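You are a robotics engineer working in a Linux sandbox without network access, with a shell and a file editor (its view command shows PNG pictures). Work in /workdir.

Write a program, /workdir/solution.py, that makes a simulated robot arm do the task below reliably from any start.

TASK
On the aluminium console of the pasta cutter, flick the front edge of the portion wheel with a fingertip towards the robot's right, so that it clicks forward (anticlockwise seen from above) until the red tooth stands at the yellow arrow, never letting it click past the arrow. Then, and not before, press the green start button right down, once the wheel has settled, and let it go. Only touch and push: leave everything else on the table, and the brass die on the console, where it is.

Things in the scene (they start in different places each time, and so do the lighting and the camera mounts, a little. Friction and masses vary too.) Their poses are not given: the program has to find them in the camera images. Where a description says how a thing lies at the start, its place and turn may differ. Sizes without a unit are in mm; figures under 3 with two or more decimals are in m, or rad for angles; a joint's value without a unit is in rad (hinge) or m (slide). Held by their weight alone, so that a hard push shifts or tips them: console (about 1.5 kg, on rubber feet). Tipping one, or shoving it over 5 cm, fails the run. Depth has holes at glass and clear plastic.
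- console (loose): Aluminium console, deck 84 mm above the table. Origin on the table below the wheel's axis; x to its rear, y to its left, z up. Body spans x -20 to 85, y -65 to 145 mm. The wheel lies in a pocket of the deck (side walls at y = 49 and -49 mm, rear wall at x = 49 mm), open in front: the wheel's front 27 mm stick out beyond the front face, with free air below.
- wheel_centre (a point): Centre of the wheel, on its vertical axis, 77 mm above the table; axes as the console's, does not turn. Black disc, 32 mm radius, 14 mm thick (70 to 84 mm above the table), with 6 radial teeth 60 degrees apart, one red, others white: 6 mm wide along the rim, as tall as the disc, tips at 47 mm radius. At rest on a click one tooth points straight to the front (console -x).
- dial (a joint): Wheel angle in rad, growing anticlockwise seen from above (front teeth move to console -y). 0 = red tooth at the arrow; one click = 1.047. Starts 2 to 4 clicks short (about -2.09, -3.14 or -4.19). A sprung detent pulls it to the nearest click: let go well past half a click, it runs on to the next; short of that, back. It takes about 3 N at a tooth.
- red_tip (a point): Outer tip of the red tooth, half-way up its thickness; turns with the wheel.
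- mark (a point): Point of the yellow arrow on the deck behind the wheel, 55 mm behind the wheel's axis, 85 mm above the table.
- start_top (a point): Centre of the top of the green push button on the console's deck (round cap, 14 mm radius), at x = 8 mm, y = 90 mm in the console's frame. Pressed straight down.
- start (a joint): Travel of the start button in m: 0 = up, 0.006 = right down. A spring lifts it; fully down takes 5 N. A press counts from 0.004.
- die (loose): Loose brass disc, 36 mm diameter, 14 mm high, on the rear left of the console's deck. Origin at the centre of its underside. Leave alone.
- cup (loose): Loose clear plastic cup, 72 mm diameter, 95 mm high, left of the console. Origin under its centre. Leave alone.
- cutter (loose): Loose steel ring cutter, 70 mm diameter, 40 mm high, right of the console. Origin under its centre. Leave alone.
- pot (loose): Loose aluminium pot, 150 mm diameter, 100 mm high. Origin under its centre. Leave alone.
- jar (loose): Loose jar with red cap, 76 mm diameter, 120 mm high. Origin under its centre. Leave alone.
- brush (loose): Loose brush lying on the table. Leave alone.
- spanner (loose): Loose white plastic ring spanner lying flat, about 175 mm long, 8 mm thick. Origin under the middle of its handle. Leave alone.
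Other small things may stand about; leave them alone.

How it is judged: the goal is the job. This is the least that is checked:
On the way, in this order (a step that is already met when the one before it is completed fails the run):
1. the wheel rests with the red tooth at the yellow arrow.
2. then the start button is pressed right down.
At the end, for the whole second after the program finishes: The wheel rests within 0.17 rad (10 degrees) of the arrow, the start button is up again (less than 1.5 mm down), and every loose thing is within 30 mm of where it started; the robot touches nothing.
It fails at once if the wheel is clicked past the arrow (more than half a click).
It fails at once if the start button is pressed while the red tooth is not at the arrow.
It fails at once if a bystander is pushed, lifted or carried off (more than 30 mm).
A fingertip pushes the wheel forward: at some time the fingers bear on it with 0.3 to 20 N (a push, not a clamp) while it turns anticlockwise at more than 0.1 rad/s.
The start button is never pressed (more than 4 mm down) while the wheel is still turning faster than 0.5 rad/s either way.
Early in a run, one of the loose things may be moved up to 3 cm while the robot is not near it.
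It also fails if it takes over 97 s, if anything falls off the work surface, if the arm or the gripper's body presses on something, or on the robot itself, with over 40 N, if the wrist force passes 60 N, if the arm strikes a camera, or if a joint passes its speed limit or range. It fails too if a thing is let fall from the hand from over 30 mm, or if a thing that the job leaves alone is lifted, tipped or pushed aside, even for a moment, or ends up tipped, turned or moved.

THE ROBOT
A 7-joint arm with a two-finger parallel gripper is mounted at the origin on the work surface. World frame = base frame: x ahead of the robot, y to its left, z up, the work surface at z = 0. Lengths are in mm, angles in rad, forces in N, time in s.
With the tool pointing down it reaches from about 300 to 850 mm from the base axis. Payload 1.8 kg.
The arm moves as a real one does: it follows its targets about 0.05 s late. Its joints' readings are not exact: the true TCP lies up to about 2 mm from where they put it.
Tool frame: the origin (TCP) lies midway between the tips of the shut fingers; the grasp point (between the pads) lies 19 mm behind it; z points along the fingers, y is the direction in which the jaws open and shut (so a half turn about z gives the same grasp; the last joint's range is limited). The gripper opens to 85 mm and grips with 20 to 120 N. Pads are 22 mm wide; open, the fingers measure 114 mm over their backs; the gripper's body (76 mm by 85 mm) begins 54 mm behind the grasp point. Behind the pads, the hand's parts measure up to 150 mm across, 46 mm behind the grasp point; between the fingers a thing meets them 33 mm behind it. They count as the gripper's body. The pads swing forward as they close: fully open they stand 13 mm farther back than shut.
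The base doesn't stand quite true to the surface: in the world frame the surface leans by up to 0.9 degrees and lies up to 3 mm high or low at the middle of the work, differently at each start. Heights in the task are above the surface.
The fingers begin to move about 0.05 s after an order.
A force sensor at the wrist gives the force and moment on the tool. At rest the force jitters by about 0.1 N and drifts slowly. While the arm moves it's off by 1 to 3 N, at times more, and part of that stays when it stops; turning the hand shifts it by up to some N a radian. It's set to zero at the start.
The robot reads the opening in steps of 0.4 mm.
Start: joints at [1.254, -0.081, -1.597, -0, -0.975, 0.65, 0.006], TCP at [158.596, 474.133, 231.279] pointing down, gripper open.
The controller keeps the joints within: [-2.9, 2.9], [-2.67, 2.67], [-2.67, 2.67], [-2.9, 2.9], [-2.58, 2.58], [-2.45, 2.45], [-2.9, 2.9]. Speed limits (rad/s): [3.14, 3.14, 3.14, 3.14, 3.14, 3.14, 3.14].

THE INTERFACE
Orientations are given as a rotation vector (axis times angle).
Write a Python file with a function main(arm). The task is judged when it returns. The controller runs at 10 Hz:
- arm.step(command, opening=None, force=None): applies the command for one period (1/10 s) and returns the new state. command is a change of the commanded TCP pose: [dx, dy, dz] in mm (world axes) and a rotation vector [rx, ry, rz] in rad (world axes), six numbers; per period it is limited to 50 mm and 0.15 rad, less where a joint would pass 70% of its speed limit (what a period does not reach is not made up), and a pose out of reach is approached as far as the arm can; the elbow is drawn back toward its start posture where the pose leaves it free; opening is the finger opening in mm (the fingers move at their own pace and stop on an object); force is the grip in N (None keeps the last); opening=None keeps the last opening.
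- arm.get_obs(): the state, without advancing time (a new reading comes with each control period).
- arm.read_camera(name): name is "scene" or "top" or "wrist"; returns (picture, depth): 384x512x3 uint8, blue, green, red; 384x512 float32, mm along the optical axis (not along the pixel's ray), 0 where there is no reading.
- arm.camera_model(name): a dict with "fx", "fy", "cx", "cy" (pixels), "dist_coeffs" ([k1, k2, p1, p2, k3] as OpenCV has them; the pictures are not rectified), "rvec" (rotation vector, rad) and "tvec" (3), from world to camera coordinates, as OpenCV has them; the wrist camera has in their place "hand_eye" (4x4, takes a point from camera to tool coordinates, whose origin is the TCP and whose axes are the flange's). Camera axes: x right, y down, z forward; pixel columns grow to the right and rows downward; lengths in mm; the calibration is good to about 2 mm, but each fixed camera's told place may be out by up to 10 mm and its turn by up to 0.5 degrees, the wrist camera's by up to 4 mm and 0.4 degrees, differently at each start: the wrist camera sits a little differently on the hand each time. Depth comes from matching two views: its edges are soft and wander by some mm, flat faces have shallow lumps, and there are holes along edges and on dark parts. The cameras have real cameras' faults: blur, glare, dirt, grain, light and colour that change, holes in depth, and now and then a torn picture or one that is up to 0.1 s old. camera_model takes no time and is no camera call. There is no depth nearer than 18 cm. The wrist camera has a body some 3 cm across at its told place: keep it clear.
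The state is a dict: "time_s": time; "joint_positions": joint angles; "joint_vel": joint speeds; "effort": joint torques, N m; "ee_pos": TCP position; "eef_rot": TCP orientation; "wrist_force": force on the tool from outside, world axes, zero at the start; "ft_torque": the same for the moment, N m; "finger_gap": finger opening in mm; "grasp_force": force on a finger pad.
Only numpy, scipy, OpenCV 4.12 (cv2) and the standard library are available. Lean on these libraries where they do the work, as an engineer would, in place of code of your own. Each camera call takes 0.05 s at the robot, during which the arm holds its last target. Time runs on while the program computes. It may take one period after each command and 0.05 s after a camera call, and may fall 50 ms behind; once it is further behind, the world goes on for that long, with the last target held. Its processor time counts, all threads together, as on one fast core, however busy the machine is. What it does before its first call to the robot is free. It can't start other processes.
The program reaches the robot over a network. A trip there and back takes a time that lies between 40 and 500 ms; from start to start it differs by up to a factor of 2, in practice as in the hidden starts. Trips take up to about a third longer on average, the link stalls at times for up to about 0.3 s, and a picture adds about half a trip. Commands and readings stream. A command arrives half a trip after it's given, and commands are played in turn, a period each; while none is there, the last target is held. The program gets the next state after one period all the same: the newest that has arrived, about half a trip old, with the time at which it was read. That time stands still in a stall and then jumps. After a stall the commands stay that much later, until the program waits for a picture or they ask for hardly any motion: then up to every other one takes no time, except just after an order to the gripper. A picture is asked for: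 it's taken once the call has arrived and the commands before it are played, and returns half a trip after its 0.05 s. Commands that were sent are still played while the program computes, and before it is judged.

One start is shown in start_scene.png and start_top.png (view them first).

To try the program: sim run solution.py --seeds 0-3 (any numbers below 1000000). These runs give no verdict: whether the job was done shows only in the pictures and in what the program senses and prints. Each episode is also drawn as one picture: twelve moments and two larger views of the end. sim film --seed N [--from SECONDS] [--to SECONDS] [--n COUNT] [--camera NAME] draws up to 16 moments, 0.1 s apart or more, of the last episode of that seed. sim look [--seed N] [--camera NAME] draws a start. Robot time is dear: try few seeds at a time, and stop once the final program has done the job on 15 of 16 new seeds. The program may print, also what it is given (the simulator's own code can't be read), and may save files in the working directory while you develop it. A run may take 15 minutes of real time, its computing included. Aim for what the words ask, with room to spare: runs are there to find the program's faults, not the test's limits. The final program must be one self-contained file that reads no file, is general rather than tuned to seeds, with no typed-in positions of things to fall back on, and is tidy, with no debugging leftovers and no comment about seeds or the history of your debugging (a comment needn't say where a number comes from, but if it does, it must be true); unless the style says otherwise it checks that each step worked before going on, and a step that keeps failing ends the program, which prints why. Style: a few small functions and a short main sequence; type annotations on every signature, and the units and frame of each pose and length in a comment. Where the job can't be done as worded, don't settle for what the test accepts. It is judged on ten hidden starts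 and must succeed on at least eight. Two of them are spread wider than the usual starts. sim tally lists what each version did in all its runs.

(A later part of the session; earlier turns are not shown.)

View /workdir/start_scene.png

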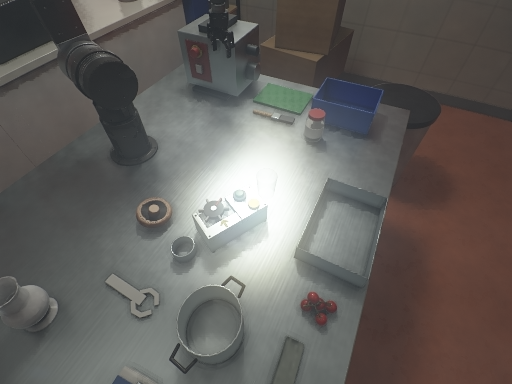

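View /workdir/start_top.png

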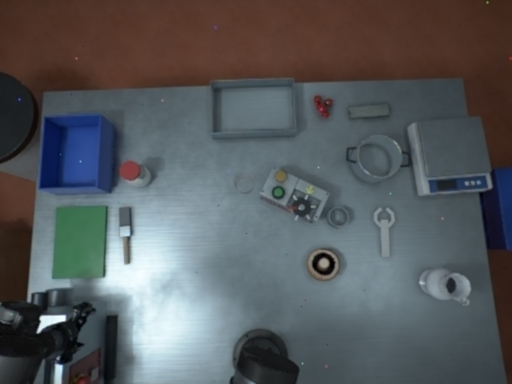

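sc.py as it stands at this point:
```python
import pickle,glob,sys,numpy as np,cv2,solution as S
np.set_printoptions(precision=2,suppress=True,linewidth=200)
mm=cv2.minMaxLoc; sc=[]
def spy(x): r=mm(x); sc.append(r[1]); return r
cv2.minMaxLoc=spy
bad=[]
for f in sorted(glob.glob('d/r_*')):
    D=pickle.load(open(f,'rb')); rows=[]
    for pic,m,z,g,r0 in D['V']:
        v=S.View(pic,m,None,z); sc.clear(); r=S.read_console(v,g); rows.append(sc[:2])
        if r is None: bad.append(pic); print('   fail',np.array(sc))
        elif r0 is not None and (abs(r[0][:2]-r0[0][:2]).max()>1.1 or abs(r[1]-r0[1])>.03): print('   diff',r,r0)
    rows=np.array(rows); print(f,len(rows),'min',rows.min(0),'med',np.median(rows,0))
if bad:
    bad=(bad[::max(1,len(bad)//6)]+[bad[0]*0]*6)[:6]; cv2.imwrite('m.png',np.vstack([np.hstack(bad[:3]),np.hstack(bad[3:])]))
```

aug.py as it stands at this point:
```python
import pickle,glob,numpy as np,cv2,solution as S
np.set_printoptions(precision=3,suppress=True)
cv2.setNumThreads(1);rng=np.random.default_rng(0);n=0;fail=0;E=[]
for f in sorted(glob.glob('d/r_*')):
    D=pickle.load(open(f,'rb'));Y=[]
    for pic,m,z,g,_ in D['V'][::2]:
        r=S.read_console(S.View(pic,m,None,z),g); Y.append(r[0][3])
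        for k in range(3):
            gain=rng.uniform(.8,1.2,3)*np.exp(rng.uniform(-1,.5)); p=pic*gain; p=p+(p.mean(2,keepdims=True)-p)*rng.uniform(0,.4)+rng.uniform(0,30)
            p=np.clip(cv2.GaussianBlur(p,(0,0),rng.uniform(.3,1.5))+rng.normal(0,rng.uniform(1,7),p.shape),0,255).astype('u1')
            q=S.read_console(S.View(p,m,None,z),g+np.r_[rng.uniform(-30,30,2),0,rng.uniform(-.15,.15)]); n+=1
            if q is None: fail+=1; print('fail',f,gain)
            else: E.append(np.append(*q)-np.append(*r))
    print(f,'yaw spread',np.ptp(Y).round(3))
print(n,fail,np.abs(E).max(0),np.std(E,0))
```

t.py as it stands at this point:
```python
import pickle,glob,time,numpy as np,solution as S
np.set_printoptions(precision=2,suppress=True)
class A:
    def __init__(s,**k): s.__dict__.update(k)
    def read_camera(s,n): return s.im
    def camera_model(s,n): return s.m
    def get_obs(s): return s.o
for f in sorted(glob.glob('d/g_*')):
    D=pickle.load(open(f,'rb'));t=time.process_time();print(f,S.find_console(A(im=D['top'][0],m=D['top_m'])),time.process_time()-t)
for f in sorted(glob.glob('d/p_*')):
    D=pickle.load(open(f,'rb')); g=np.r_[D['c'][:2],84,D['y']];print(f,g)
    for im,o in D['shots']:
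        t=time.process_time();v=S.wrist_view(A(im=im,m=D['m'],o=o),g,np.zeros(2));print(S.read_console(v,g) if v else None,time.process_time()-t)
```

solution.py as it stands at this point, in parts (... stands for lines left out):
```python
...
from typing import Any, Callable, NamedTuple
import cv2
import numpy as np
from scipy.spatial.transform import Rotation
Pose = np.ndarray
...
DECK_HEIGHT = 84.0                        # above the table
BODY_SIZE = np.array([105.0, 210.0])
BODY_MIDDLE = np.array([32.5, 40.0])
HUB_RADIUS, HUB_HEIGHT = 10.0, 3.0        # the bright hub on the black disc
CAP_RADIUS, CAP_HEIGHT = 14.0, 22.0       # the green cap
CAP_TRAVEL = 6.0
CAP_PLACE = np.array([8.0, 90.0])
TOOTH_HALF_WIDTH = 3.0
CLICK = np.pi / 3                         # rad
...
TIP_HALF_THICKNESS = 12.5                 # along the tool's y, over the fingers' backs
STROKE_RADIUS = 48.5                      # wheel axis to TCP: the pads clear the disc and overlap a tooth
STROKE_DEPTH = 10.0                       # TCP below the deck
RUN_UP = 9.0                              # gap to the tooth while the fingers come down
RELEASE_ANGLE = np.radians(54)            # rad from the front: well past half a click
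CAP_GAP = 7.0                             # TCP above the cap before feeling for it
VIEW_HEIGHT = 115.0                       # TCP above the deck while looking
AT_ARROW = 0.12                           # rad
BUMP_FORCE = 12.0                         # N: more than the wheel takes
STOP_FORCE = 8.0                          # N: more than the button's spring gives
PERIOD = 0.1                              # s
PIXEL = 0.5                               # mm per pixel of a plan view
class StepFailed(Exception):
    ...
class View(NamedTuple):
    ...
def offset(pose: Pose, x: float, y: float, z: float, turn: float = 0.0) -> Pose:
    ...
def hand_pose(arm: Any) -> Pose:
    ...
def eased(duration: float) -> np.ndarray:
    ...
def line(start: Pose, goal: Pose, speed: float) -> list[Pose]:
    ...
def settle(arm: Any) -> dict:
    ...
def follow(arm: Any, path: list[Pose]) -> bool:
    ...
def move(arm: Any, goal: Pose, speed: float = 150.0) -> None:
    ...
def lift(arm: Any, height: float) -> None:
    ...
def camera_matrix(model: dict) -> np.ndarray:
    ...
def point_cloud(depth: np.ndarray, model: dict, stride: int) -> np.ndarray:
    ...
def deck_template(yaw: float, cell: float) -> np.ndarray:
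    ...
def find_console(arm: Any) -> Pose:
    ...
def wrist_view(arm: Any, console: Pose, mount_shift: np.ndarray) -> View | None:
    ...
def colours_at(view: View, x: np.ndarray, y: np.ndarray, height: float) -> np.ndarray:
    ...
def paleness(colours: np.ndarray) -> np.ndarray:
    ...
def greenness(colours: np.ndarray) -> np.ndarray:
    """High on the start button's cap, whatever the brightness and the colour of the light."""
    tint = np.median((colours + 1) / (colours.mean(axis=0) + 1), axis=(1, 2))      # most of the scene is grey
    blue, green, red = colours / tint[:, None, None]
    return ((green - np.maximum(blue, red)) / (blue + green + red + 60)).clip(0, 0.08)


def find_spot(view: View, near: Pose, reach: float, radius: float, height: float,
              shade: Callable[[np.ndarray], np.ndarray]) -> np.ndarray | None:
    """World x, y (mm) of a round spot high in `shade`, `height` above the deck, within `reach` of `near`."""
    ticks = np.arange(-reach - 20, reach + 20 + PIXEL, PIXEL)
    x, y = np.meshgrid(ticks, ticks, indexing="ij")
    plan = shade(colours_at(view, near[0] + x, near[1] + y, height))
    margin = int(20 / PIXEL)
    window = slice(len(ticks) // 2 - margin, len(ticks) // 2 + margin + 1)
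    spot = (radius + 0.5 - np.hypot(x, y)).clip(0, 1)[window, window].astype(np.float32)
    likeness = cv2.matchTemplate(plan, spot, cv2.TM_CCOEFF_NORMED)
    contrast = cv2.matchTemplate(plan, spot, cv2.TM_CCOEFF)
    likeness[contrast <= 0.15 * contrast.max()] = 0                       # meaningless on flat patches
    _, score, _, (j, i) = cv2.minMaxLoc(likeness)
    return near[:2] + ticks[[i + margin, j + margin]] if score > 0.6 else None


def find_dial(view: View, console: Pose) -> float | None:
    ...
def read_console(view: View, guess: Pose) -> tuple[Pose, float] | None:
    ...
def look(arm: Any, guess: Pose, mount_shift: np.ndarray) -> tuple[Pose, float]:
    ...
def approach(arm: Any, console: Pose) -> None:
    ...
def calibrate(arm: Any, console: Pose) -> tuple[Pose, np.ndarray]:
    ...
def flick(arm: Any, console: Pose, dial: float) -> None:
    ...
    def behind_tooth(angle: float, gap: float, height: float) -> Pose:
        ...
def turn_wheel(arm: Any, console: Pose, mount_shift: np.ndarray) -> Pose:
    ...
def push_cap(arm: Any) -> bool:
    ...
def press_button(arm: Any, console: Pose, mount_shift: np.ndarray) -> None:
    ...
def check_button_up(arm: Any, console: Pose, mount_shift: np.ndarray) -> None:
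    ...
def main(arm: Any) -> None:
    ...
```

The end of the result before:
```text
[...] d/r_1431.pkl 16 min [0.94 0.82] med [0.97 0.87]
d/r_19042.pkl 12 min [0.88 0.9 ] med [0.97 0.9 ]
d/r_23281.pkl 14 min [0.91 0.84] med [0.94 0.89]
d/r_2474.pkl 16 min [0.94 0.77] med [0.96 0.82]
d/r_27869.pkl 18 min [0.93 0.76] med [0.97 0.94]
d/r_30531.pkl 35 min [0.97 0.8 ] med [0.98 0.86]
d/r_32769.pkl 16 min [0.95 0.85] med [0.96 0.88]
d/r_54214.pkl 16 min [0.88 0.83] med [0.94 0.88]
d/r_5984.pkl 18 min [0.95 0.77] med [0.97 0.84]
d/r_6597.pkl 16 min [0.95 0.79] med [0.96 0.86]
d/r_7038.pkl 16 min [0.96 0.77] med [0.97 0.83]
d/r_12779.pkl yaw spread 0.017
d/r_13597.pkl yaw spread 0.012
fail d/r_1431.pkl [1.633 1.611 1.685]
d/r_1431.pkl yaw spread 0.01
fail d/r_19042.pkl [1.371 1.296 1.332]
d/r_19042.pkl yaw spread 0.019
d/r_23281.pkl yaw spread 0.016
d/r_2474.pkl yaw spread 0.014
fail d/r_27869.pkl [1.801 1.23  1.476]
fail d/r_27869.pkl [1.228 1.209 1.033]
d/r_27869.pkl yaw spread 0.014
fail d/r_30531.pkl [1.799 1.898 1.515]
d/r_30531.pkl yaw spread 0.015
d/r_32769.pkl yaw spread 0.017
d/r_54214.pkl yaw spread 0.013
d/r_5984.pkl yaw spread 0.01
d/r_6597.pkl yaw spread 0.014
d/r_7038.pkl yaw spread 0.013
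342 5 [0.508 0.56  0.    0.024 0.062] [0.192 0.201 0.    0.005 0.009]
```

```bash
cd /workdir; cp solution.py keep.py; for c in 0.12 0.16; do sed "s/clip(0, 0.08)/clip(0, $c)/" keep.py > solution.py; echo $c; python3 sc.py | grep -v diff| awk '{print $5,$8}' | tr '\n' ' '; python3 aug.py | awk '/spread/{printf "%s ",$4} !/spread/&&!/fail/{print}'; done; cp keep.py solution.py
```

```text
0.12
0.86] 0.92] 0.93] 0.96] 0.86] 0.9 0.9 [0.97 0.79] 0.85] 0.81] 0.86] 0.76] 0.9 0.84] 0.89] 0.89] 0.91] 0.88] 0.92] 0.82] 0.87] 0.83] 0.89] 0.82] 0.87] 0.01 0.011 0.01 0.021 0.01 0.017 0.014 0.015 0.018 0.014 0.012 0.014 0.007 342 5 [0.508 0.56  0.    0.013 0.048] [0.192 0.201 0.    0.005 0.009]
0.16
0.86] 0.9 0.93] 0.96] 0.89] 0.93] 0.9 [0.97 0.75] 0.81] 0.84] 0.89] 0.76] 0.9 0.87] 0.92] 0.92] 0.93] 0.89] 0.94] 0.86] 0.91] 0.87] 0.92] 0.86] 0.9 0.01 0.011 0.014 0.021 0.01 0.025 0.014 0.018 0.021 0.017 0.014 0.015 0.012 342 5 [0.508 0.56  0.    0.018 0.055] [0.192 0.201 0.    0.005 0.009]
```

```bash
cd /workdir; sed -i 's/clip(0, 0.08)/clip(0, 0.12)/; s/if score > 0.6 else/if score > 0.55 else/' solution.py; python3 - <<'E'
import pickle,glob,numpy as np,cv2,solution as S
for f in sorted(glob.glob('d/r_*')):
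    (im,dep),m=pickle.load(open(f,'rb'))['top']; P=S.point_cloud(dep,m,1); e=np.arange(150,950,5.),np.arange(-650,650,5.)
    pl=np.sign(np.histogram2d(P[:,0],P[:,1],e,weights=np.where(abs(P[:,2]-89)<30,1.,-1.))[0]).astype('f4')
    s=np.array([cv2.filter2D(pl,-1,S.deck_template(y,5.)) for y in np.radians(np.arange(-75,76,5))]).max(0)
    i,j=np.unravel_index(s.argmax(),s.shape);b=s.max();s[max(0,i-30):i+30,max(0,j-30):j+30]=0;i,j=np.unravel_index(s.argmax(),s.shape);print(round(b,2),round(s.max(),2),e[0][i],e[1][j])
E
awk 'length>115' solution.py; cat solution.py
```

```text
1.54 0.94 635.0 -625.0
1.56 1.22 680.0 -640.0
1.57 0.94 675.0 -625.0
1.51 0.91 630.0 -645.0
1.61 1.09 665.0 -640.0
1.62 0.87 720.0 -635.0
1.62 1.02 665.0 -635.0
1.63 0.91 700.0 -645.0
1.58 1.12 670.0 -640.0
1.62 1.02 620.0 -645.0
1.57 0.97 660.0 -640.0
1.55 1.2 665.0 -640.0
1.69 0.93 685.0 -620.0
    cap = find_spot(view, offset(np.append(hub, guess[2:]), *CAP_PLACE, 0), 28.0, CAP_RADIUS, CAP_HEIGHT, greenness)
"""Click the pasta cutter's portion wheel round to the arrow, then press the start button.

Units are mm, rad, N and s. A Pose is [x, y, z, yaw] in the world frame: for the hand, its TCP and
the heading of the tool's x axis with the fingers pointing down; for the console, the point of the
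wheel's axis that is level with the deck, and the heading of the console's x axis (to its rear).
"""
from typing import Any, Callable, NamedTuple

import cv2
import numpy as np
from scipy.spatial.transform import Rotation

Pose = np.ndarray

# The console (mm, console frame, heights above the deck unless stated).
DECK_HEIGHT = 84.0                        # above the table
BODY_SIZE = np.array([105.0, 210.0])
BODY_MIDDLE = np.array([32.5, 40.0])
HUB_RADIUS, HUB_HEIGHT = 10.0, 3.0        # the bright hub on the black disc
CAP_RADIUS, CAP_HEIGHT = 14.0, 22.0       # the green cap
CAP_TRAVEL = 6.0
CAP_PLACE = np.array([8.0, 90.0])
TOOTH_HALF_WIDTH = 3.0
CLICK = np.pi / 3                         # rad

# The shut fingertips and where they go (mm).
TIP_HALF_THICKNESS = 12.5                 # along the tool's y, over the fingers' backs
STROKE_RADIUS = 48.5                      # wheel axis to TCP: the pads clear the disc and overlap a tooth
STROKE_DEPTH = 10.0                       # TCP below the deck
RUN_UP = 9.0                              # gap to the tooth while the fingers come down
RELEASE_ANGLE = np.radians(54)            # rad from the front: well past half a click
CAP_GAP = 7.0                             # TCP above the cap before feeling for it
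VIEW_HEIGHT = 115.0                       # TCP above the deck while looking

AT_ARROW = 0.12                           # rad
BUMP_FORCE = 12.0                         # N: more than the wheel takes
STOP_FORCE = 8.0                          # N: more than the button's spring gives
PERIOD = 0.1                              # s
PIXEL = 0.5                               # mm per pixel of a plan view


class StepFailed(Exception):
    """A step kept failing; the message says why."""


class View(NamedTuple):
    """One wrist camera shot."""
    picture: np.ndarray                   # blue, green, red
    model: dict                           # intrinsics, with rvec and tvec (mm) from world to camera
    points: np.ndarray                    # mm, world
    deck_z: float                         # mm, world


# ---------------------------------------------------------------- motion

def offset(pose: Pose, x: float, y: float, z: float, turn: float = 0.0) -> Pose:
    """The world pose that lies at (x, y, z) mm and `turn` rad in the upright frame of `pose`."""
    return pose + np.append(Rotation.from_euler("z", pose[3]).apply([x, y, z]), turn)


def hand_pose(arm: Any) -> Pose:
    """The hand's measured world pose."""
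    state = arm.get_obs()
    heading = Rotation.from_rotvec(state["eef_rot"]).apply([1, 0, 0])
    return np.append(state["ee_pos"], np.arctan2(heading[1], heading[0]))


def eased(duration: float) -> np.ndarray:
    """Progress from 0 to 1, one value a period, starting and ending softly."""
    count = max(4, int(np.ceil(duration / PERIOD)))
    return (1 - np.cos(np.pi * np.arange(1, count + 1) / count)) / 2


def line(start: Pose, goal: Pose, speed: float) -> list[Pose]:
    """World poses along a straight line, at a mean speed of at most `speed` mm/s and 0.8 rad/s."""
    change = goal - start
    duration = max(np.linalg.norm(change[:3]) / speed, abs(change[3]) / 0.8)
    return [start + share * change for share in eased(duration)]


def settle(arm: Any) -> dict:
    """Wait until every command sent has been played and the arm rests; return that state."""
    arm.read_camera("wrist")              # a picture is only taken once the commands are played
    state = arm.get_obs()
    until = state["time_s"] + 0.3
    while state["time_s"] < until:
        state = arm.step(np.zeros(6))
    return state


def follow(arm: Any, path: list[Pose]) -> bool:
    """From rest, take the shut hand along world poses. False if a bump cut the path short."""
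    state = arm.get_obs()
    position, rotation = state["ee_pos"], Rotation.from_rotvec(state["eef_rot"])
    rest_force = state["wrist_force"]
    for pose in path:
        target = Rotation.from_euler("xz", [np.pi, pose[3]])
        command = np.append(pose[:3] - position, (target * rotation.inv()).as_rotvec())
        state = arm.step(command, opening=0.0, force=40.0)
        position, rotation = pose[:3], target
        if np.linalg.norm(state["wrist_force"] - rest_force) > BUMP_FORCE:
            settle(arm)
            return False
    settle(arm)
    return True


def move(arm: Any, goal: Pose, speed: float = 150.0) -> None:
    """Move straight through free air to a world pose (speed in mm/s)."""
    if not follow(arm, line(hand_pose(arm), goal, speed)):
        raise StepFailed("the hand bumped into something in what should be free air")


def lift(arm: Any, height: float) -> None:
    """Raise the hand by `height` mm, whatever force is on it."""
    for rise in np.diff(eased(height / 60.0), prepend=0.0) * height:
        arm.step([0, 0, rise, 0, 0, 0])
    settle(arm)


# ---------------------------------------------------------------- vision

def camera_matrix(model: dict) -> np.ndarray:
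    """OpenCV's camera matrix (pixels)."""
    return np.array([[model["fx"], 0, model["cx"]], [0, model["fy"], model["cy"]], [0, 0, 1]])


def point_cloud(depth: np.ndarray, model: dict, stride: int) -> np.ndarray:
    """World points (mm, N x 3) of the pixels that have a depth, in every `stride`-th row and column."""
    rows, columns = stride * np.array(np.nonzero(depth[::stride, ::stride]))
    pixels = np.column_stack([columns, rows]).astype(np.float32)
    rays = cv2.undistortPoints(pixels[:, None], camera_matrix(model), model["dist_coeffs"])[:, 0]
    points = np.column_stack([rays, np.ones(len(rays))]) * depth[rows, columns, None]
    return Rotation.from_rotvec(model["rvec"]).apply(points - model["tvec"], inverse=True)


def deck_template(yaw: float, cell: float) -> np.ndarray:
    """Filter on a grid of `cell` mm: mean over the console's outline less mean over a band round it."""
    ticks = np.arange(-35, 36) * cell
    x, y = np.meshgrid(ticks, ticks, indexing="ij")
    beyond = np.maximum(abs(x * np.cos(yaw) + y * np.sin(yaw)) - BODY_SIZE[0] / 2,
                        abs(y * np.cos(yaw) - x * np.sin(yaw)) - BODY_SIZE[1] / 2)
    inside, band = beyond < 0, (beyond >= 0) & (beyond < 25)
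    return (inside / inside.sum() - band / band.sum()).astype(np.float32)


def find_console(arm: Any) -> Pose:
    """The console's rough world pose: the deck-sized plateau in the top camera's depth."""
    cell = 5.0                                                            # mm
    edges = np.arange(150, 950, cell), np.arange(-650, 650, cell)         # the arm's reach, world x, y
    for _ in range(3):
        points = point_cloud(arm.read_camera("top")[1], arm.camera_model("top"), 1)
        votes = np.where(abs(points[:, 2] - DECK_HEIGHT - 5) < 30, 1.0, -1.0)
        total = np.histogram2d(points[:, 0], points[:, 1], edges, weights=votes)[0]
        plateau = np.sign(total).astype(np.float32)
        yaws = np.radians(np.arange(-75, 76, 5))                          # its front faces the robot
        scores = np.array([cv2.filter2D(plateau, -1, deck_template(yaw, cell)) for yaw in yaws])
        k, i, j = np.unravel_index(scores.argmax(), scores.shape)
        if scores[k, i, j] > 1.0:
            middle = np.array([edges[0][i] + cell / 2, edges[1][j] + cell / 2, DECK_HEIGHT, yaws[k]])
            return offset(middle, *-BODY_MIDDLE, 0)
    raise StepFailed("the top camera shows no console")


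def wrist_view(arm: Any, console: Pose, mount_shift: np.ndarray) -> View | None:
    """A shot of the deck, with the camera moved by `mount_shift` (mm, x and y of the hand's Pose)."""
    picture, depth = arm.read_camera("wrist")
    state, model = arm.get_obs(), dict(arm.camera_model("wrist"))
    tool = Rotation.from_rotvec(state["eef_rot"])
    place = offset(hand_pose(arm), *mount_shift, 0)[:3] + tool.apply(model["hand_eye"][:3, 3])
    to_camera = (tool * Rotation.from_matrix(model["hand_eye"][:3, :3])).inv()
    model.update(rvec=to_camera.as_rotvec(), tvec=-to_camera.apply(place))
    if np.count_nonzero(depth) < 5000:
        return None
    points = point_cloud(depth, model, 4)
    near = np.linalg.norm(points[:, :2] - offset(console, *BODY_MIDDLE, 0)[:2], axis=1) < 100
    heights = points[near & (abs(points[:, 2] - DECK_HEIGHT) < 12), 2]
    return View(picture, model, points, float(np.median(heights))) if len(heights) > 100 else None


def colours_at(view: View, x: np.ndarray, y: np.ndarray, height: float) -> np.ndarray:
    """Blue, green and red planes seen at a grid of world x, y (mm), `height` mm above the deck."""
    axes = Rotation.from_rotvec(view.model["rvec"]).as_matrix()
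    origin = axes[:, 2] * (view.deck_z + height) + view.model["tvec"]
    homography = camera_matrix(view.model) @ np.column_stack([axes[:, :2], origin])   # no lens distortion
    grid = cv2.perspectiveTransform(np.dstack([x, y]).astype(np.float32), homography)
    smooth = cv2.medianBlur(view.picture, 3).astype(np.float32)
    return cv2.remap(smooth, grid, None, cv2.INTER_LINEAR).transpose(2, 0, 1)


def paleness(colours: np.ndarray) -> np.ndarray:
    """High on the metal hub, low on the black disc and on its red stripe."""
    return np.sqrt(colours.min(axis=0))


def greenness(colours: np.ndarray) -> np.ndarray:
    """High on the start button's cap, whatever the brightness and the colour of the light."""
    tint = np.median((colours + 1) / (colours.mean(axis=0) + 1), axis=(1, 2))      # most of the scene is grey
    blue, green, red = colours / tint[:, None, None]
    return ((green - np.maximum(blue, red)) / (blue + green + red + 60)).clip(0, 0.12)


def find_spot(view: View, near: Pose, reach: float, radius: float, height: float,
              shade: Callable[[np.ndarray], np.ndarray]) -> np.ndarray | None:
    """World x, y (mm) of a round spot high in `shade`, `height` above the deck, within `reach` of `near`."""
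    ticks = np.arange(-reach - 20, reach + 20 + PIXEL, PIXEL)
    x, y = np.meshgrid(ticks, ticks, indexing="ij")
    plan = shade(colours_at(view, near[0] + x, near[1] + y, height))
    margin = int(20 / PIXEL)
    window = slice(len(ticks) // 2 - margin, len(ticks) // 2 + margin + 1)
    spot = (radius + 0.5 - np.hypot(x, y)).clip(0, 1)[window, window].astype(np.float32)
    likeness = cv2.matchTemplate(plan, spot, cv2.TM_CCOEFF_NORMED)
    contrast = cv2.matchTemplate(plan, spot, cv2.TM_CCOEFF)
    likeness[contrast <= 0.15 * contrast.max()] = 0                       # meaningless on flat patches
    _, score, _, (j, i) = cv2.minMaxLoc(likeness)
    return near[:2] + ticks[[i + margin, j + margin]] if score > 0.55 else None


def find_dial(view: View, console: Pose) -> float | None:
    """The red tooth's angle from the arrow (rad, anticlockwise), from 5.25 clicks short to 0.75 past."""
    angles = np.radians(np.arange(-315, 45))
    angle, radius = np.meshgrid(console[3] + angles, np.arange(15, 45), indexing="ij")
    blue, green, red = colours_at(view, console[0] + radius * np.cos(angle),
                                  console[1] + radius * np.sin(angle), 0.0)
    redness = ((red - np.maximum(blue, green)) / (blue + green + red + 60)).mean(axis=1)
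    redness -= np.median(redness)
    weights = (redness - redness.max() / 2).clip(0)
    direction = np.average(np.exp(1j * angles), weights=weights + 1e-9)
    if redness.max() < 0.04 or abs(direction) < 0.97:
        return None
    return float((np.angle(direction) - angles[0]) % (2 * np.pi) + angles[0])


def read_console(view: View, guess: Pose) -> tuple[Pose, float] | None:
    """The console's world pose, from its hub and green cap, and the dial angle (rad)."""
    hub = find_spot(view, guess, 55.0, HUB_RADIUS, HUB_HEIGHT, paleness)
    if hub is None:
        return None
    cap = find_spot(view, offset(np.append(hub, guess[2:]), *CAP_PLACE, 0), 28.0, CAP_RADIUS, CAP_HEIGHT, greenness)
    if cap is None:
        return None
    span = complex(*(cap - hub)) / complex(*CAP_PLACE)
    console = np.array([*hub, view.deck_z, np.angle(span)])
    dial = find_dial(view, console)
    return (console, dial) if dial is not None and abs(abs(span) - 1) < 0.07 else None


# ---------------------------------------------------------------- steps

def look(arm: Any, guess: Pose, mount_shift: np.ndarray) -> tuple[Pose, float]:
    """Console world pose and dial angle (rad), once two shots in a row agree: the wheel is at rest."""
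    for turn in (0.0, 0.4, -0.8):                                         # turning moves any glare
        if turn:
            move(arm, offset(hand_pose(arm), 0, 0, 0, turn))
        last = None
        for _ in range(4):
            view = wrist_view(arm, guess, mount_shift)
            now = read_console(view, guess) if view else None
            if now and last and np.allclose(np.append(*now), np.append(*last), rtol=0,
                                            atol=[1.2, 1.2, 2.0, 0.03, 0.04]):
                return (now[0] + last[0]) / 2, (now[1] + last[1]) / 2
            last = now
    raise StepFailed("the wrist camera gives no steady reading of the wheel and button")


def approach(arm: Any, console: Pose) -> None:
    """Back the hand away from whatever its camera faces, then carry it to above the wheel."""
    start = hand_pose(arm)
    clear = offset(start, -60, 0, 30)
    above = offset(console, 0, 0, VIEW_HEIGHT)
    if not follow(arm, line(start, clear, 100.0) + line(clear, above, 200.0)):
        raise StepFailed("the hand bumped into something on its way to the console")


def calibrate(arm: Any, console: Pose) -> tuple[Pose, np.ndarray]:
    """Turn the hand above the wheel: a misplaced camera makes the hub seem to turn with it.

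    Returns the console's world pose and the camera's shift (mm, x and y of the hand's Pose).
    """
    for _ in range(3):
        console, _ = look(arm, console, np.zeros(2))
        hubs, yaws = [complex(*console[:2])], [hand_pose(arm)[3]]
        for turn in (-0.8, 0.8):
            move(arm, offset(console, 0, 0, VIEW_HEIGHT, turn))
            seen, _ = look(arm, console, np.zeros(2))
            hubs.append(complex(*seen[:2]))
            yaws.append(hand_pose(arm)[3])
        terms = np.column_stack([np.ones(3), -np.exp(1j * np.array(yaws))])
        (hub, shift), misfit = np.linalg.lstsq(terms, np.array(hubs))[:2]
        console = np.array([hub.real, hub.imag, *console[2:]])
        move(arm, offset(console, 0, 0, VIEW_HEIGHT))
        if misfit[0] < 2.0 ** 2 and abs(shift) < 12.0:
            return console, np.array([shift.real, shift.imag])
    raise StepFailed("the views of the wheel from different sides disagree")


def flick(arm: Any, console: Pose, dial: float) -> None:
    """Push the front tooth to the right, the hand turning with it, and return to above the wheel."""
    def behind_tooth(angle: float, gap: float, height: float) -> Pose:
        """World pose `gap` mm behind a tooth `angle` rad past the front, `height` mm above the deck."""
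        sideways = TOOTH_HALF_WIDTH + TIP_HALF_THICKNESS + gap
        return offset(offset(console, 0, 0, height, angle), -STROKE_RADIUS, sideways, 0)

    tooth = (dial + CLICK / 4) % CLICK - CLICK / 4
    hover, low = behind_tooth(tooth, RUN_UP, 20), behind_tooth(tooth, RUN_UP, -STROKE_DEPTH)
    touch = behind_tooth(tooth, 0, -STROKE_DEPTH)
    push = [behind_tooth(tooth + share * (RELEASE_ANGLE - tooth), 0, -STROKE_DEPTH) for share in eased(1.8)]
    out = offset(push[-1], -5, 0, 30)
    above = offset(console, 0, 0, VIEW_HEIGHT)
    path = (line(hand_pose(arm), hover, 120.0) + line(hover, low, 35.0) + line(low, touch, 25.0) + push
            + [push[-1]] * 2 + line(push[-1], out, 60.0) + line(out, above, 120.0))
    if not follow(arm, path):
        print("The stroke met too much force; backing out.")
        lift(arm, 40.0)
        move(arm, above)


def turn_wheel(arm: Any, console: Pose, mount_shift: np.ndarray) -> Pose:
    """Flick and look until the red tooth rests at the arrow; return the console's world pose."""
    console, dial = look(arm, console, mount_shift)
    misses = 0
    while abs(dial) > AT_ARROW:
        print(f"The wheel stands at {dial / CLICK:.2f} clicks.")
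        if dial > -CLICK / 4:
            raise StepFailed("the wheel rests off the arrow, and another flick would take it past")
        if misses == 3:
            raise StepFailed("three flicks did not move the wheel on")
        flick(arm, console, dial)
        before = dial
        console, dial = look(arm, console, mount_shift)
        if dial < before - 2 * CLICK:
            raise StepFailed("the wheel has run past the arrow")
        misses += dial < before + CLICK / 4
    print(f"The red tooth rests at the arrow ({dial:.3f} rad).")
    return console


def push_cap(arm: Any) -> bool:
    """Feel straight down and come up again. True if a spring gave way and then a hard stop was met."""
    state = arm.get_obs()
    rest_force = state["wrist_force"][2]
    force, lowered, sprung = 0.0, 0.0, []
    while force < STOP_FORCE and lowered < CAP_GAP + CAP_TRAVEL + 9:
        drop = 0.5 if force < 1.5 else 0.2                                # mm a period
        state = arm.step([0, 0, -drop, 0, 0, 0])
        lowered += drop
        force = state["wrist_force"][2] - rest_force
        if force > 1.0:
            sprung.append(state["ee_pos"][2])
    settle(arm)
    lift(arm, 40.0)
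    print(f"Pressed with {force:.1f} N after {np.ptp(sprung or [0]):.1f} mm of sprung travel.")
    return force >= STOP_FORCE and np.ptp(sprung) > CAP_TRAVEL / 2


def press_button(arm: Any, console: Pose, mount_shift: np.ndarray) -> None:
    """Press the start button right down, let it go and see that the wheel is still at the arrow."""
    for _ in range(2):
        move(arm, offset(console, *CAP_PLACE, CAP_HEIGHT + 25))
        move(arm, offset(console, *CAP_PLACE, CAP_HEIGHT + CAP_GAP), 40.0)
        pressed = push_cap(arm)
        move(arm, offset(console, 0, 0, VIEW_HEIGHT))
        console, dial = look(arm, console, mount_shift)
        if abs(dial) > AT_ARROW:
            raise StepFailed("the wheel has left the arrow")
        if pressed:
            return
    raise StepFailed("the start button could not be felt to go right down")


def check_button_up(arm: Any, console: Pose, mount_shift: np.ndarray) -> None:
    """See in the wrist camera's depth that the cap has sprung back."""
    cap = offset(console, *CAP_PLACE, 0)[:2]
    for _ in range(4):
        if view := wrist_view(arm, console, mount_shift):
            on_cap = np.linalg.norm(view.points[:, :2] - cap, axis=1) < CAP_RADIUS - 4
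            if on_cap.any() and np.median(view.points[on_cap, 2]) > view.deck_z + CAP_HEIGHT - 1.5:
                return
    raise StepFailed("the start button is not seen to be up again")


def main(arm: Any) -> None:
    """Find the console, click the wheel round to the arrow, press start."""
    cv2.setNumThreads(1)
    try:
        console = find_console(arm)
        approach(arm, console)
        console, mount_shift = calibrate(arm, console)
        console = turn_wheel(arm, console, mount_shift)
        press_button(arm, console, mount_shift)
        check_button_up(arm, console, mount_shift)
        print("Done: the wheel is at the arrow and start has been pressed and let go.")
    except StepFailed as reason:
        print(f"Stopped: {reason}.")
```

```bash
cd /workdir; python3 - <<'E'
s=open('solution.py').read()
def R(a,b):
    global s
    assert a in s,a
    s=s.replace(a,b)
R("np.array([cv2.filter2D(plateau, -1, deck_template(yaw, cell)) for yaw in yaws])","np.array([cv2.filter2D(plateau, -1, deck_template(yaw, cell), borderType=cv2.BORDER_CONSTANT)\n                           for yaw in yaws])")
R("    cap = find_spot(view, offset(np.append(hub, guess[2:]), *CAP_PLACE, 0), 28.0,","    expected = offset(np.append(hub, guess[2:]), *CAP_PLACE, 0)\n    cap = find_spot(view, expected, 28.0,")
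R('''def settle(arm: Any) -> dict:
    """Wait until every command sent has been played and the arm rests; return that state."""''','''def settle(arm: Any) -> None:
    """Wait until every command sent has been played and the arm rests."""''')
R('''        state = arm.step(np.zeros(6))
    return state
''','''        state = arm.step(np.zeros(6))
''')
R("the heading of the console's x axis (to its rear).\n","the heading of the console's x axis (to its rear).\n`dial` is the wheel's angle (rad, anticlockwise, 0 at the arrow); `mount_shift` is how far the wrist\ncamera sits from its told place (mm, along x and y of the hand's Pose).\n")
R('"""A shot of the deck, with the camera moved by `mount_shift` (mm, x and y of the hand\'s Pose)."""','"""A shot of the console, or None if its depth shows too little of the deck."""')
R("Returns the console's world pose and the camera's shift (mm, x and y of the hand's Pose).","Returns the console's world pose and the camera's mount shift.")
open('solution.py','w').write(s)
E
python3 t.py | head -8; sim run solution.py --seeds 100-107
```

```text
d/g_12631.pkl [445.75 162.27  84.    -0.26] 0.609842346
d/g_13597.pkl [565.  -47.5  84.    0. ] 0.4447584889999998
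d/g_19042.pkl [ 571.14 -115.02   84.     -0.44] 0.42070139399999995
d/g_19898.pkl [523.61  14.82  84.     0.09] 0.4040179220000004
d/g_27869.pkl [468.32 140.97  84.     0.7 ] 0.46475198800000017
d/g_30531.pkl [451.64 -49.52  84.    -0.09] 0.561782258
d/g_36540.pkl [561.46 -54.55  84.     0.26] 0.5536355259999999
d/g_6597.pkl [585.75 -77.73  84.    -0.26] 0.3991770629999998
seed 100: ran (42.14 s, 0.07 s of it while the program computed)
  peaks (forces smoothed over 0.04 s; joint_speed as a share of its limit): {'wrist_N': 10.83, 'joint_speed': 0.4}
  printed:
    The wheel stands at -1.96 clicks.
    The wheel stands at -0.96 clicks.
    The red tooth rests at the arrow (0.023 rad).
    Pressed with 9.0 N after 6.2 mm of sprung travel.
    Done: the wheel is at the arrow and start has been pressed and let go.
seed 101: ran (59.64 s, 0.07 s of it while the program computed)
  peaks (forces smoothed over 0.04 s; joint_speed as a share of its limit): {'wrist_N': 11.06, 'joint_speed': 0.42}
  printed:
    The wheel stands at -3.53 clicks.
    The wheel stands at -3.00 clicks.
    The wheel stands at -1.98 clicks.
    The wheel stands at -0.96 clicks.
    The red tooth rests at the arrow (0.026 rad).
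    Pressed with 8.5 N after 6.1 mm of sprung travel.
    Done: the wheel is at the arrow and start has been pressed and let go.
seed 102: ran (46.5 s, 0.07 s of it while the program computed)
  peaks (forces smoothed over 0.04 s; joint_speed as a share of its limit): {'wrist_N': 10.11, 'joint_speed': 0.4}
  printed:
    The wheel stands at -2.52 clicks.
    The wheel stands at -1.99 clicks.
    The wheel stands at -0.98 clicks.
    The red tooth rests at the arrow (0.024 rad).
    Pressed with 8.4 N after 6.0 mm of sprung travel.
    Done: the wheel is at the arrow and start has been pressed and let go.
seed 103: ran (43.58 s, 0.07 s of it while the program computed)
  peaks (forces smoothed over 0.04 s; joint_speed as a share of its limit): {'wrist_N': 10.3, 'joint_speed': 0.42}
  printed:
    The wheel stands at -1.96 clicks.
    The wheel stands at -0.97 clicks.
    The red tooth rests at the arrow (0.026 rad).
    Pressed with 8.4 N after 6.0 mm of sprung travel.
    Done: the wheel is at the arrow and start has been pressed and let go.
seed 104: ran (49.29 s, 0.06 s of it while the program computed)
  peaks (forces smoothed over 0.04 s; joint_speed as a share of its limit): {'wrist_N': 10.37, 'joint_speed': 0.39}
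  printed:
    The wheel stands at -3.00 clicks.
    The wheel stands at -1.98 clicks.
    The wheel stands at -0.97 clicks.
    The red tooth rests at the arrow (0.036 rad).
    Pressed with 8.4 N after 6.0 mm of sprung travel.
    Done: the wheel is at the arrow and start has been pressed and let go.
seed 105: ran (47.83 s, 0.06 s of it while the program computed)
  peaks (forces smoothed over 0.04 s; joint_speed as a share of its limit): {'wrist_N': 10.26, 'joint_speed': 0.41}
  printed:
    The wheel stands at -2.99 clicks.
    The wheel stands at -1.99 clicks.
    The wheel stands at -0.99 clicks.
    The red tooth rests at the arrow (0.013 rad).
    Pressed with 8.2 N after 6.1 mm of sprung travel.
    Done: the wheel is at the arrow and start has been pressed and let go.
seed 106: ran (41.55 s, 0.05 s of it while the program computed)
  peaks (forces smoothed over 0.04 s; joint_speed as a share of its limit): {'wrist_N': 10.19, 'joint_speed': 0.42}
  printed:
    The wheel stands at -1.97 clicks.
    The wheel stands at -0.98 clicks.
    The red tooth rests at the arrow (0.003 rad).
    Pressed with 8.4 N after 6.0 mm of sprung travel.
    Done: the wheel is at the arrow and start has been pressed and let go.
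seed 107: ran (49.4 s, 0.06 s of it while the program computed)
  peaks (forces smoothed over 0.04 s; joint_speed as a share of its limit): {'wrist_N': 10.31, 'joint_speed': 0.43}
  printed:
    The wheel stands at -2.97 clicks.
    The wheel stands at -1.95 clicks.
    The wheel stands at -0.96 clicks.
    The red tooth rests at the arrow (0.023 rad).
    Pressed with 8.2 N after 6.1 mm of sprung travel.
    Done: the wheel is at the arrow and start has been pressed and let go.
seed 100 drawn, picture: /workdir/pics/film_33_100.png
seed 101 drawn, picture: /workdir/pics/film_33_101.png
seed 102 drawn, picture: /workdir/pics/film_33_102.png
seed 103 drawn, picture: /workdir/pics/film_33_103.png
seed 104 drawn, picture: /workdir/pics/film_33_104.png
seed 105 drawn, picture: /workdir/pics/film_33_105.png
seed 106 drawn, picture: /workdir/pics/film_33_106.png
seed 107 drawn, picture: /workdir/pics/film_33_107.png
8 run
```

```bash
cd /workdir; sim run solution.py --seeds 108-115 | grep -v drawn; sim tally; python3 - <<'E'
import cv2,glob,numpy as np
T=[]
for s in range(100,116):
    im=cv2.imread(glob.glob(f'pics/film_*_{s}.png')[0]); t=cv2.resize(im[675:,:600],(480,360)); cv2.putText(t,str(s),(400,25),0,.8,(0,255,255),2); T.append(t)
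cv2.imwrite('m.png',np.vstack([np.hstack(T[i:i+4]) for i in range(0,16,4)]))
E
```

View /workdir/m.png

View /workdir/pics/film_33_101.png

```text
seed 108: ran (57.32 s, 0.06 s of it while the program computed)
  peaks (forces smoothed over 0.04 s; joint_speed as a share of its limit): {'wrist_N': 11.07, 'joint_speed': 0.41}
  printed:
    The wheel stands at -4.01 clicks.
    The wheel stands at -2.99 clicks.
    The wheel stands at -1.98 clicks.
    The wheel stands at -0.99 clicks.
    The red tooth rests at the arrow (0.000 rad).
    Pressed with 9.2 N after 6.1 mm of sprung travel.
    Done: the wheel is at the arrow and start has been pressed and let go.
seed 109: ran (50.75 s, 0.07 s of it while the program computed)
  peaks (forces smoothed over 0.04 s; joint_speed as a share of its limit): {'wrist_N': 10.69, 'joint_speed': 0.41}
  printed:
    The wheel stands at -2.99 clicks.
    The wheel stands at -1.98 clicks.
    The wheel stands at -0.96 clicks.
    The red tooth rests at the arrow (0.027 rad).
    Pressed with 8.6 N after 5.9 mm of sprung travel.
    Done: the wheel is at the arrow and start has been pressed and let go.
seed 110: ran (56.94 s, 0.07 s of it while the program computed)
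  peaks (forces smoothed over 0.04 s; joint_speed as a share of its limit): {'wrist_N': 10.76, 'joint_speed': 0.42}
  printed:
    The wheel stands at -4.01 clicks.
    The wheel stands at -3.00 clicks.
    The wheel stands at -1.98 clicks.
    The wheel stands at -0.97 clicks.
    The red tooth rests at the arrow (0.030 rad).
    Pressed with 9.0 N after 6.1 mm of sprung travel.
    Done: the wheel is at the arrow and start has been pressed and let go.
seed 111: ran (40.46 s, 0.08 s of it while the program computed)
  peaks (forces smoothed over 0.04 s; joint_speed as a share of its limit): {'wrist_N': 10.66, 'joint_speed': 0.42}
  printed:
    The wheel stands at -1.97 clicks.
    The wheel stands at -0.97 clicks.
    The red tooth rests at the arrow (0.030 rad).
    Pressed with 8.1 N after 5.8 mm of sprung travel.
    Done: the wheel is at the arrow and start has been pressed and let go.
seed 112: ran (57.32 s, 0.07 s of it while the program computed)
  peaks (forces smoothed over 0.04 s; joint_speed as a share of its limit): {'wrist_N': 11.08, 'joint_speed': 0.4}
  printed:
    The wheel stands at -4.01 clicks.
    The wheel stands at -3.00 clicks.
    The wheel stands at -1.99 clicks.
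    The wheel stands at -0.99 clicks.
    The red tooth rests at the arrow (0.002 rad).
    Pressed with 8.1 N after 6.1 mm of sprung travel.
    Done: the wheel is at the arrow and start has been pressed and let go.
seed 113: ran (50.78 s, 0.06 s of it while the program computed)
  peaks (forces smoothed over 0.04 s; joint_speed as a share of its limit): {'wrist_N': 11.07, 'joint_speed': 0.42}
  printed:
    The wheel stands at -2.98 clicks.
    The wheel stands at -1.96 clicks.
    The wheel stands at -0.95 clicks.
    The red tooth rests at the arrow (0.024 rad).
    Pressed with 8.6 N after 6.1 mm of sprung travel.
    Done: the wheel is at the arrow and start has been pressed and let go.
seed 114: ran (48.65 s, 0.07 s of it while the program computed)
  peaks (forces smoothed over 0.04 s; joint_speed as a share of its limit): {'wrist_N': 10.87, 'joint_speed': 0.42}
  printed:
    The wheel stands at -2.98 clicks.
    The wheel stands at -1.98 clicks.
    The wheel stands at -0.99 clicks.
    The red tooth rests at the arrow (0.001 rad).
    Pressed with 9.0 N after 6.0 mm of sprung travel.
    Done: the wheel is at the arrow and start has been pressed and let go.
seed 115: ran (52.91 s, 0.08 s of it while the program computed)
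  peaks (forces smoothed over 0.04 s; joint_speed as a share of its limit): {'wrist_N': 10.07, 'joint_speed': 0.42}
  printed:
    The wheel stands at -3.99 clicks.
    The wheel stands at -2.99 clicks.
    The wheel stands at -2.00 clicks.
    The wheel stands at -0.99 clicks.
    The red tooth rests at the arrow (0.013 rad).
    Pressed with 8.1 N after 6.0 mm of sprung travel.
    Done: the wheel is at the arrow and start has been pressed and let go.
8 run
version 1, grab.py: 8 runs, on seeds 0-7; peak wrist force 1 N, highest fall 0 mm, largest shift of a thing to be left alone 0 mm
version 2, probe.py: 3 runs, on seeds 0-1,6; peak wrist force 3 N, highest fall 0 mm, largest shift of a thing to be left alone 0 mm
version 3, dev.py: 1 runs, on seeds 0; peak wrist force 11 N, highest fall 0 mm, largest shift of a thing to be left alone 0 mm
version 4, dev2.py: 1 runs, on seeds 2; peak wrist force 6 N, highest fall 0 mm, largest shift of a thing to be left alone 0 mm
version 5, dev.py: 4 runs, on seeds 1-4; peak wrist force 11 N, highest fall 0 mm, largest shift of a thing to be left alone 0 mm
version 6, dev.py: 8 runs, on seeds 10-17; peak wrist force 13 N, highest fall 0 mm, largest shift of a thing to be left alone 0 mm
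version 7, solution.py as it stands: 16 runs, on seeds 100-115; peak wrist force 11 N, highest fall 0 mm, largest shift of a thing to be left alone 0 mm
```

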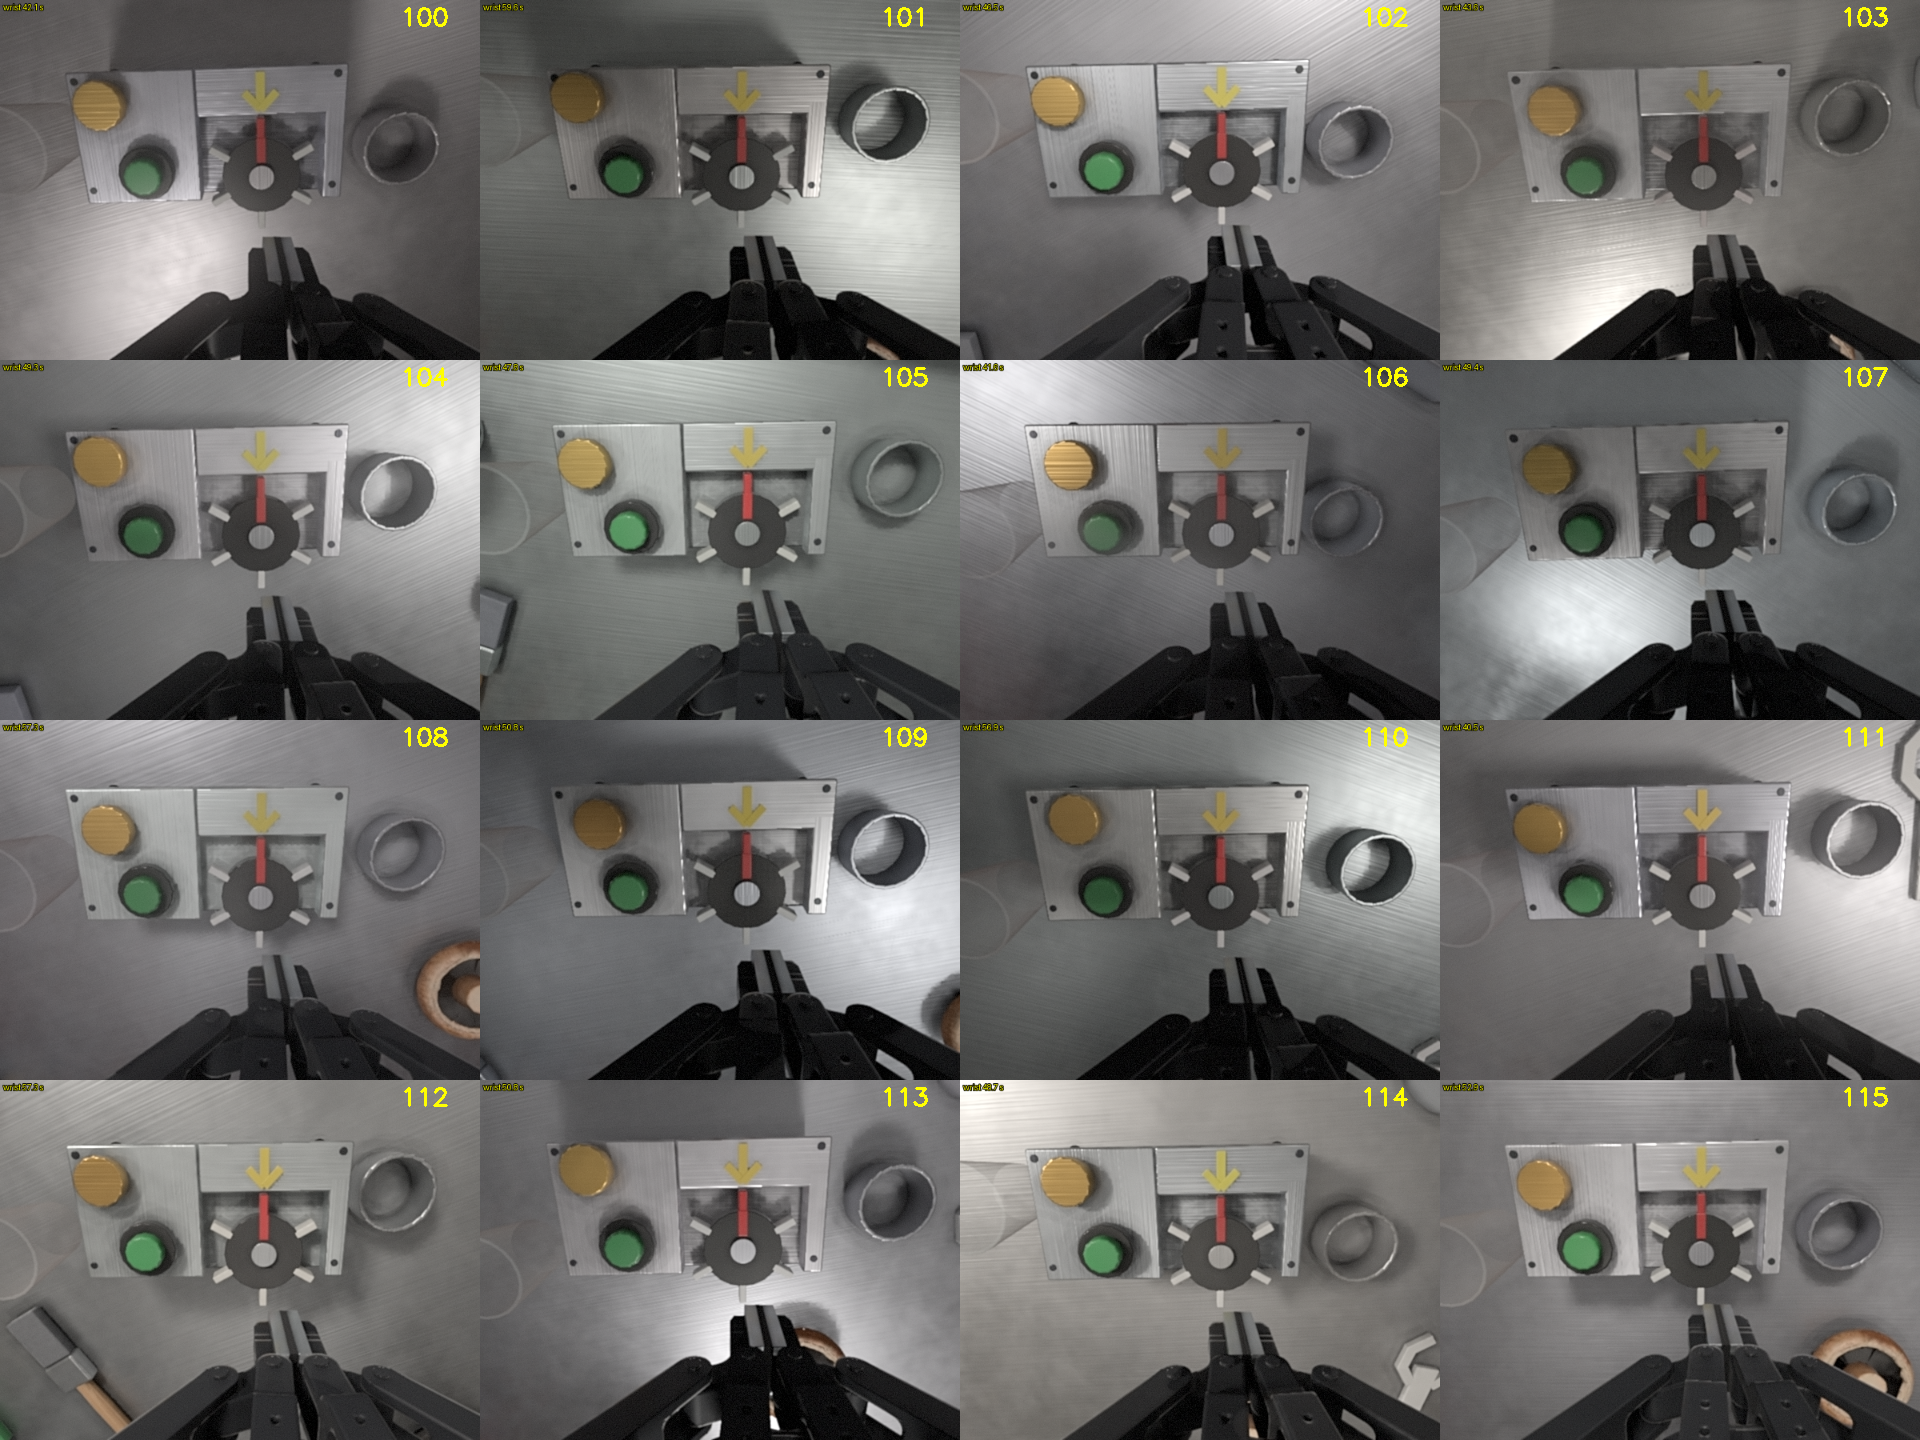

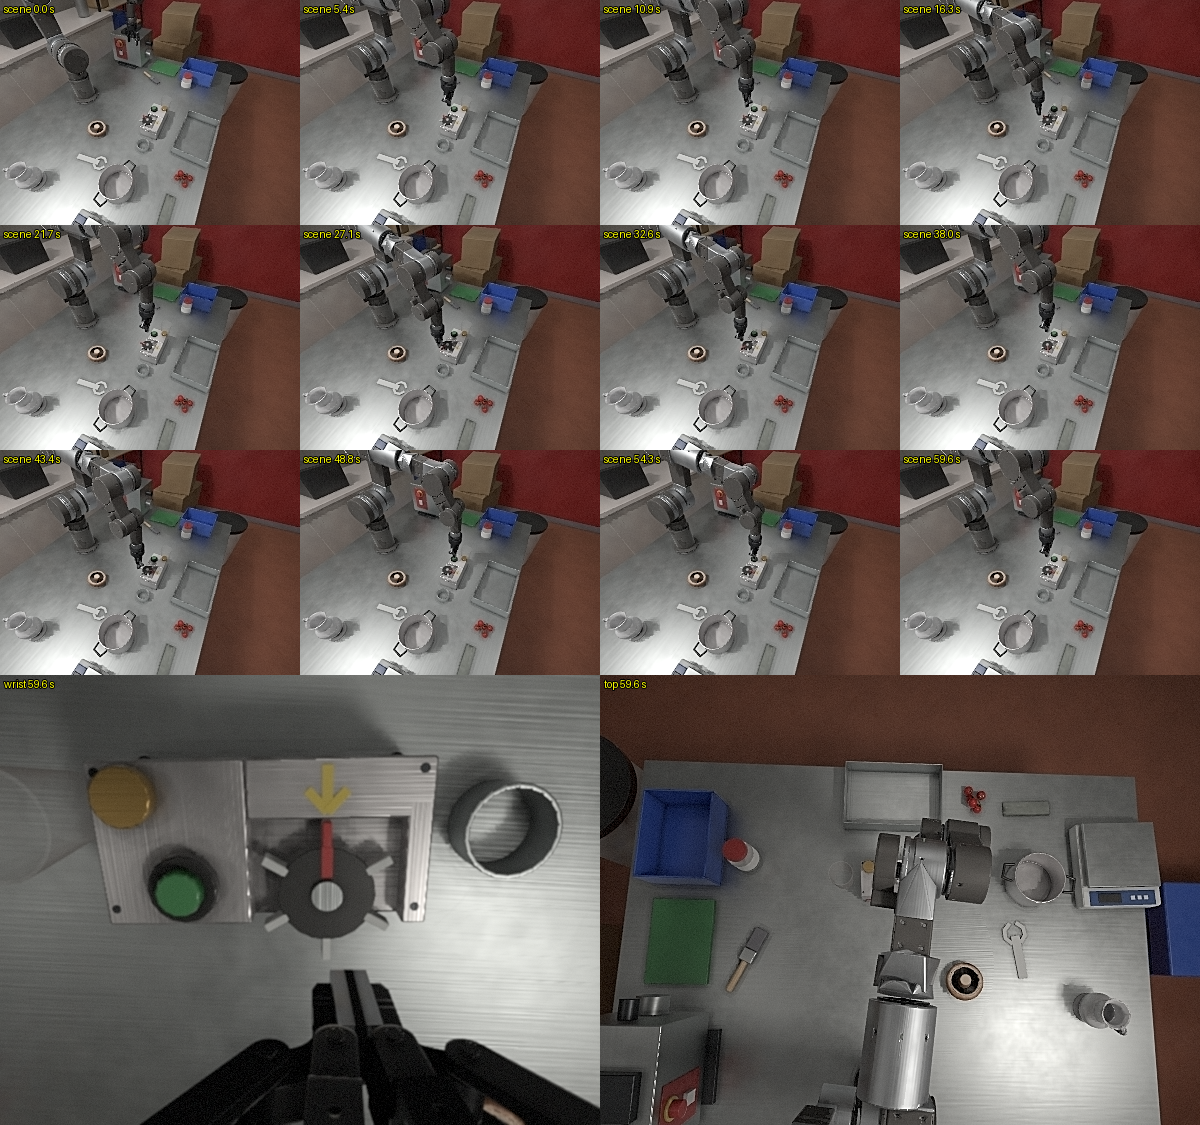

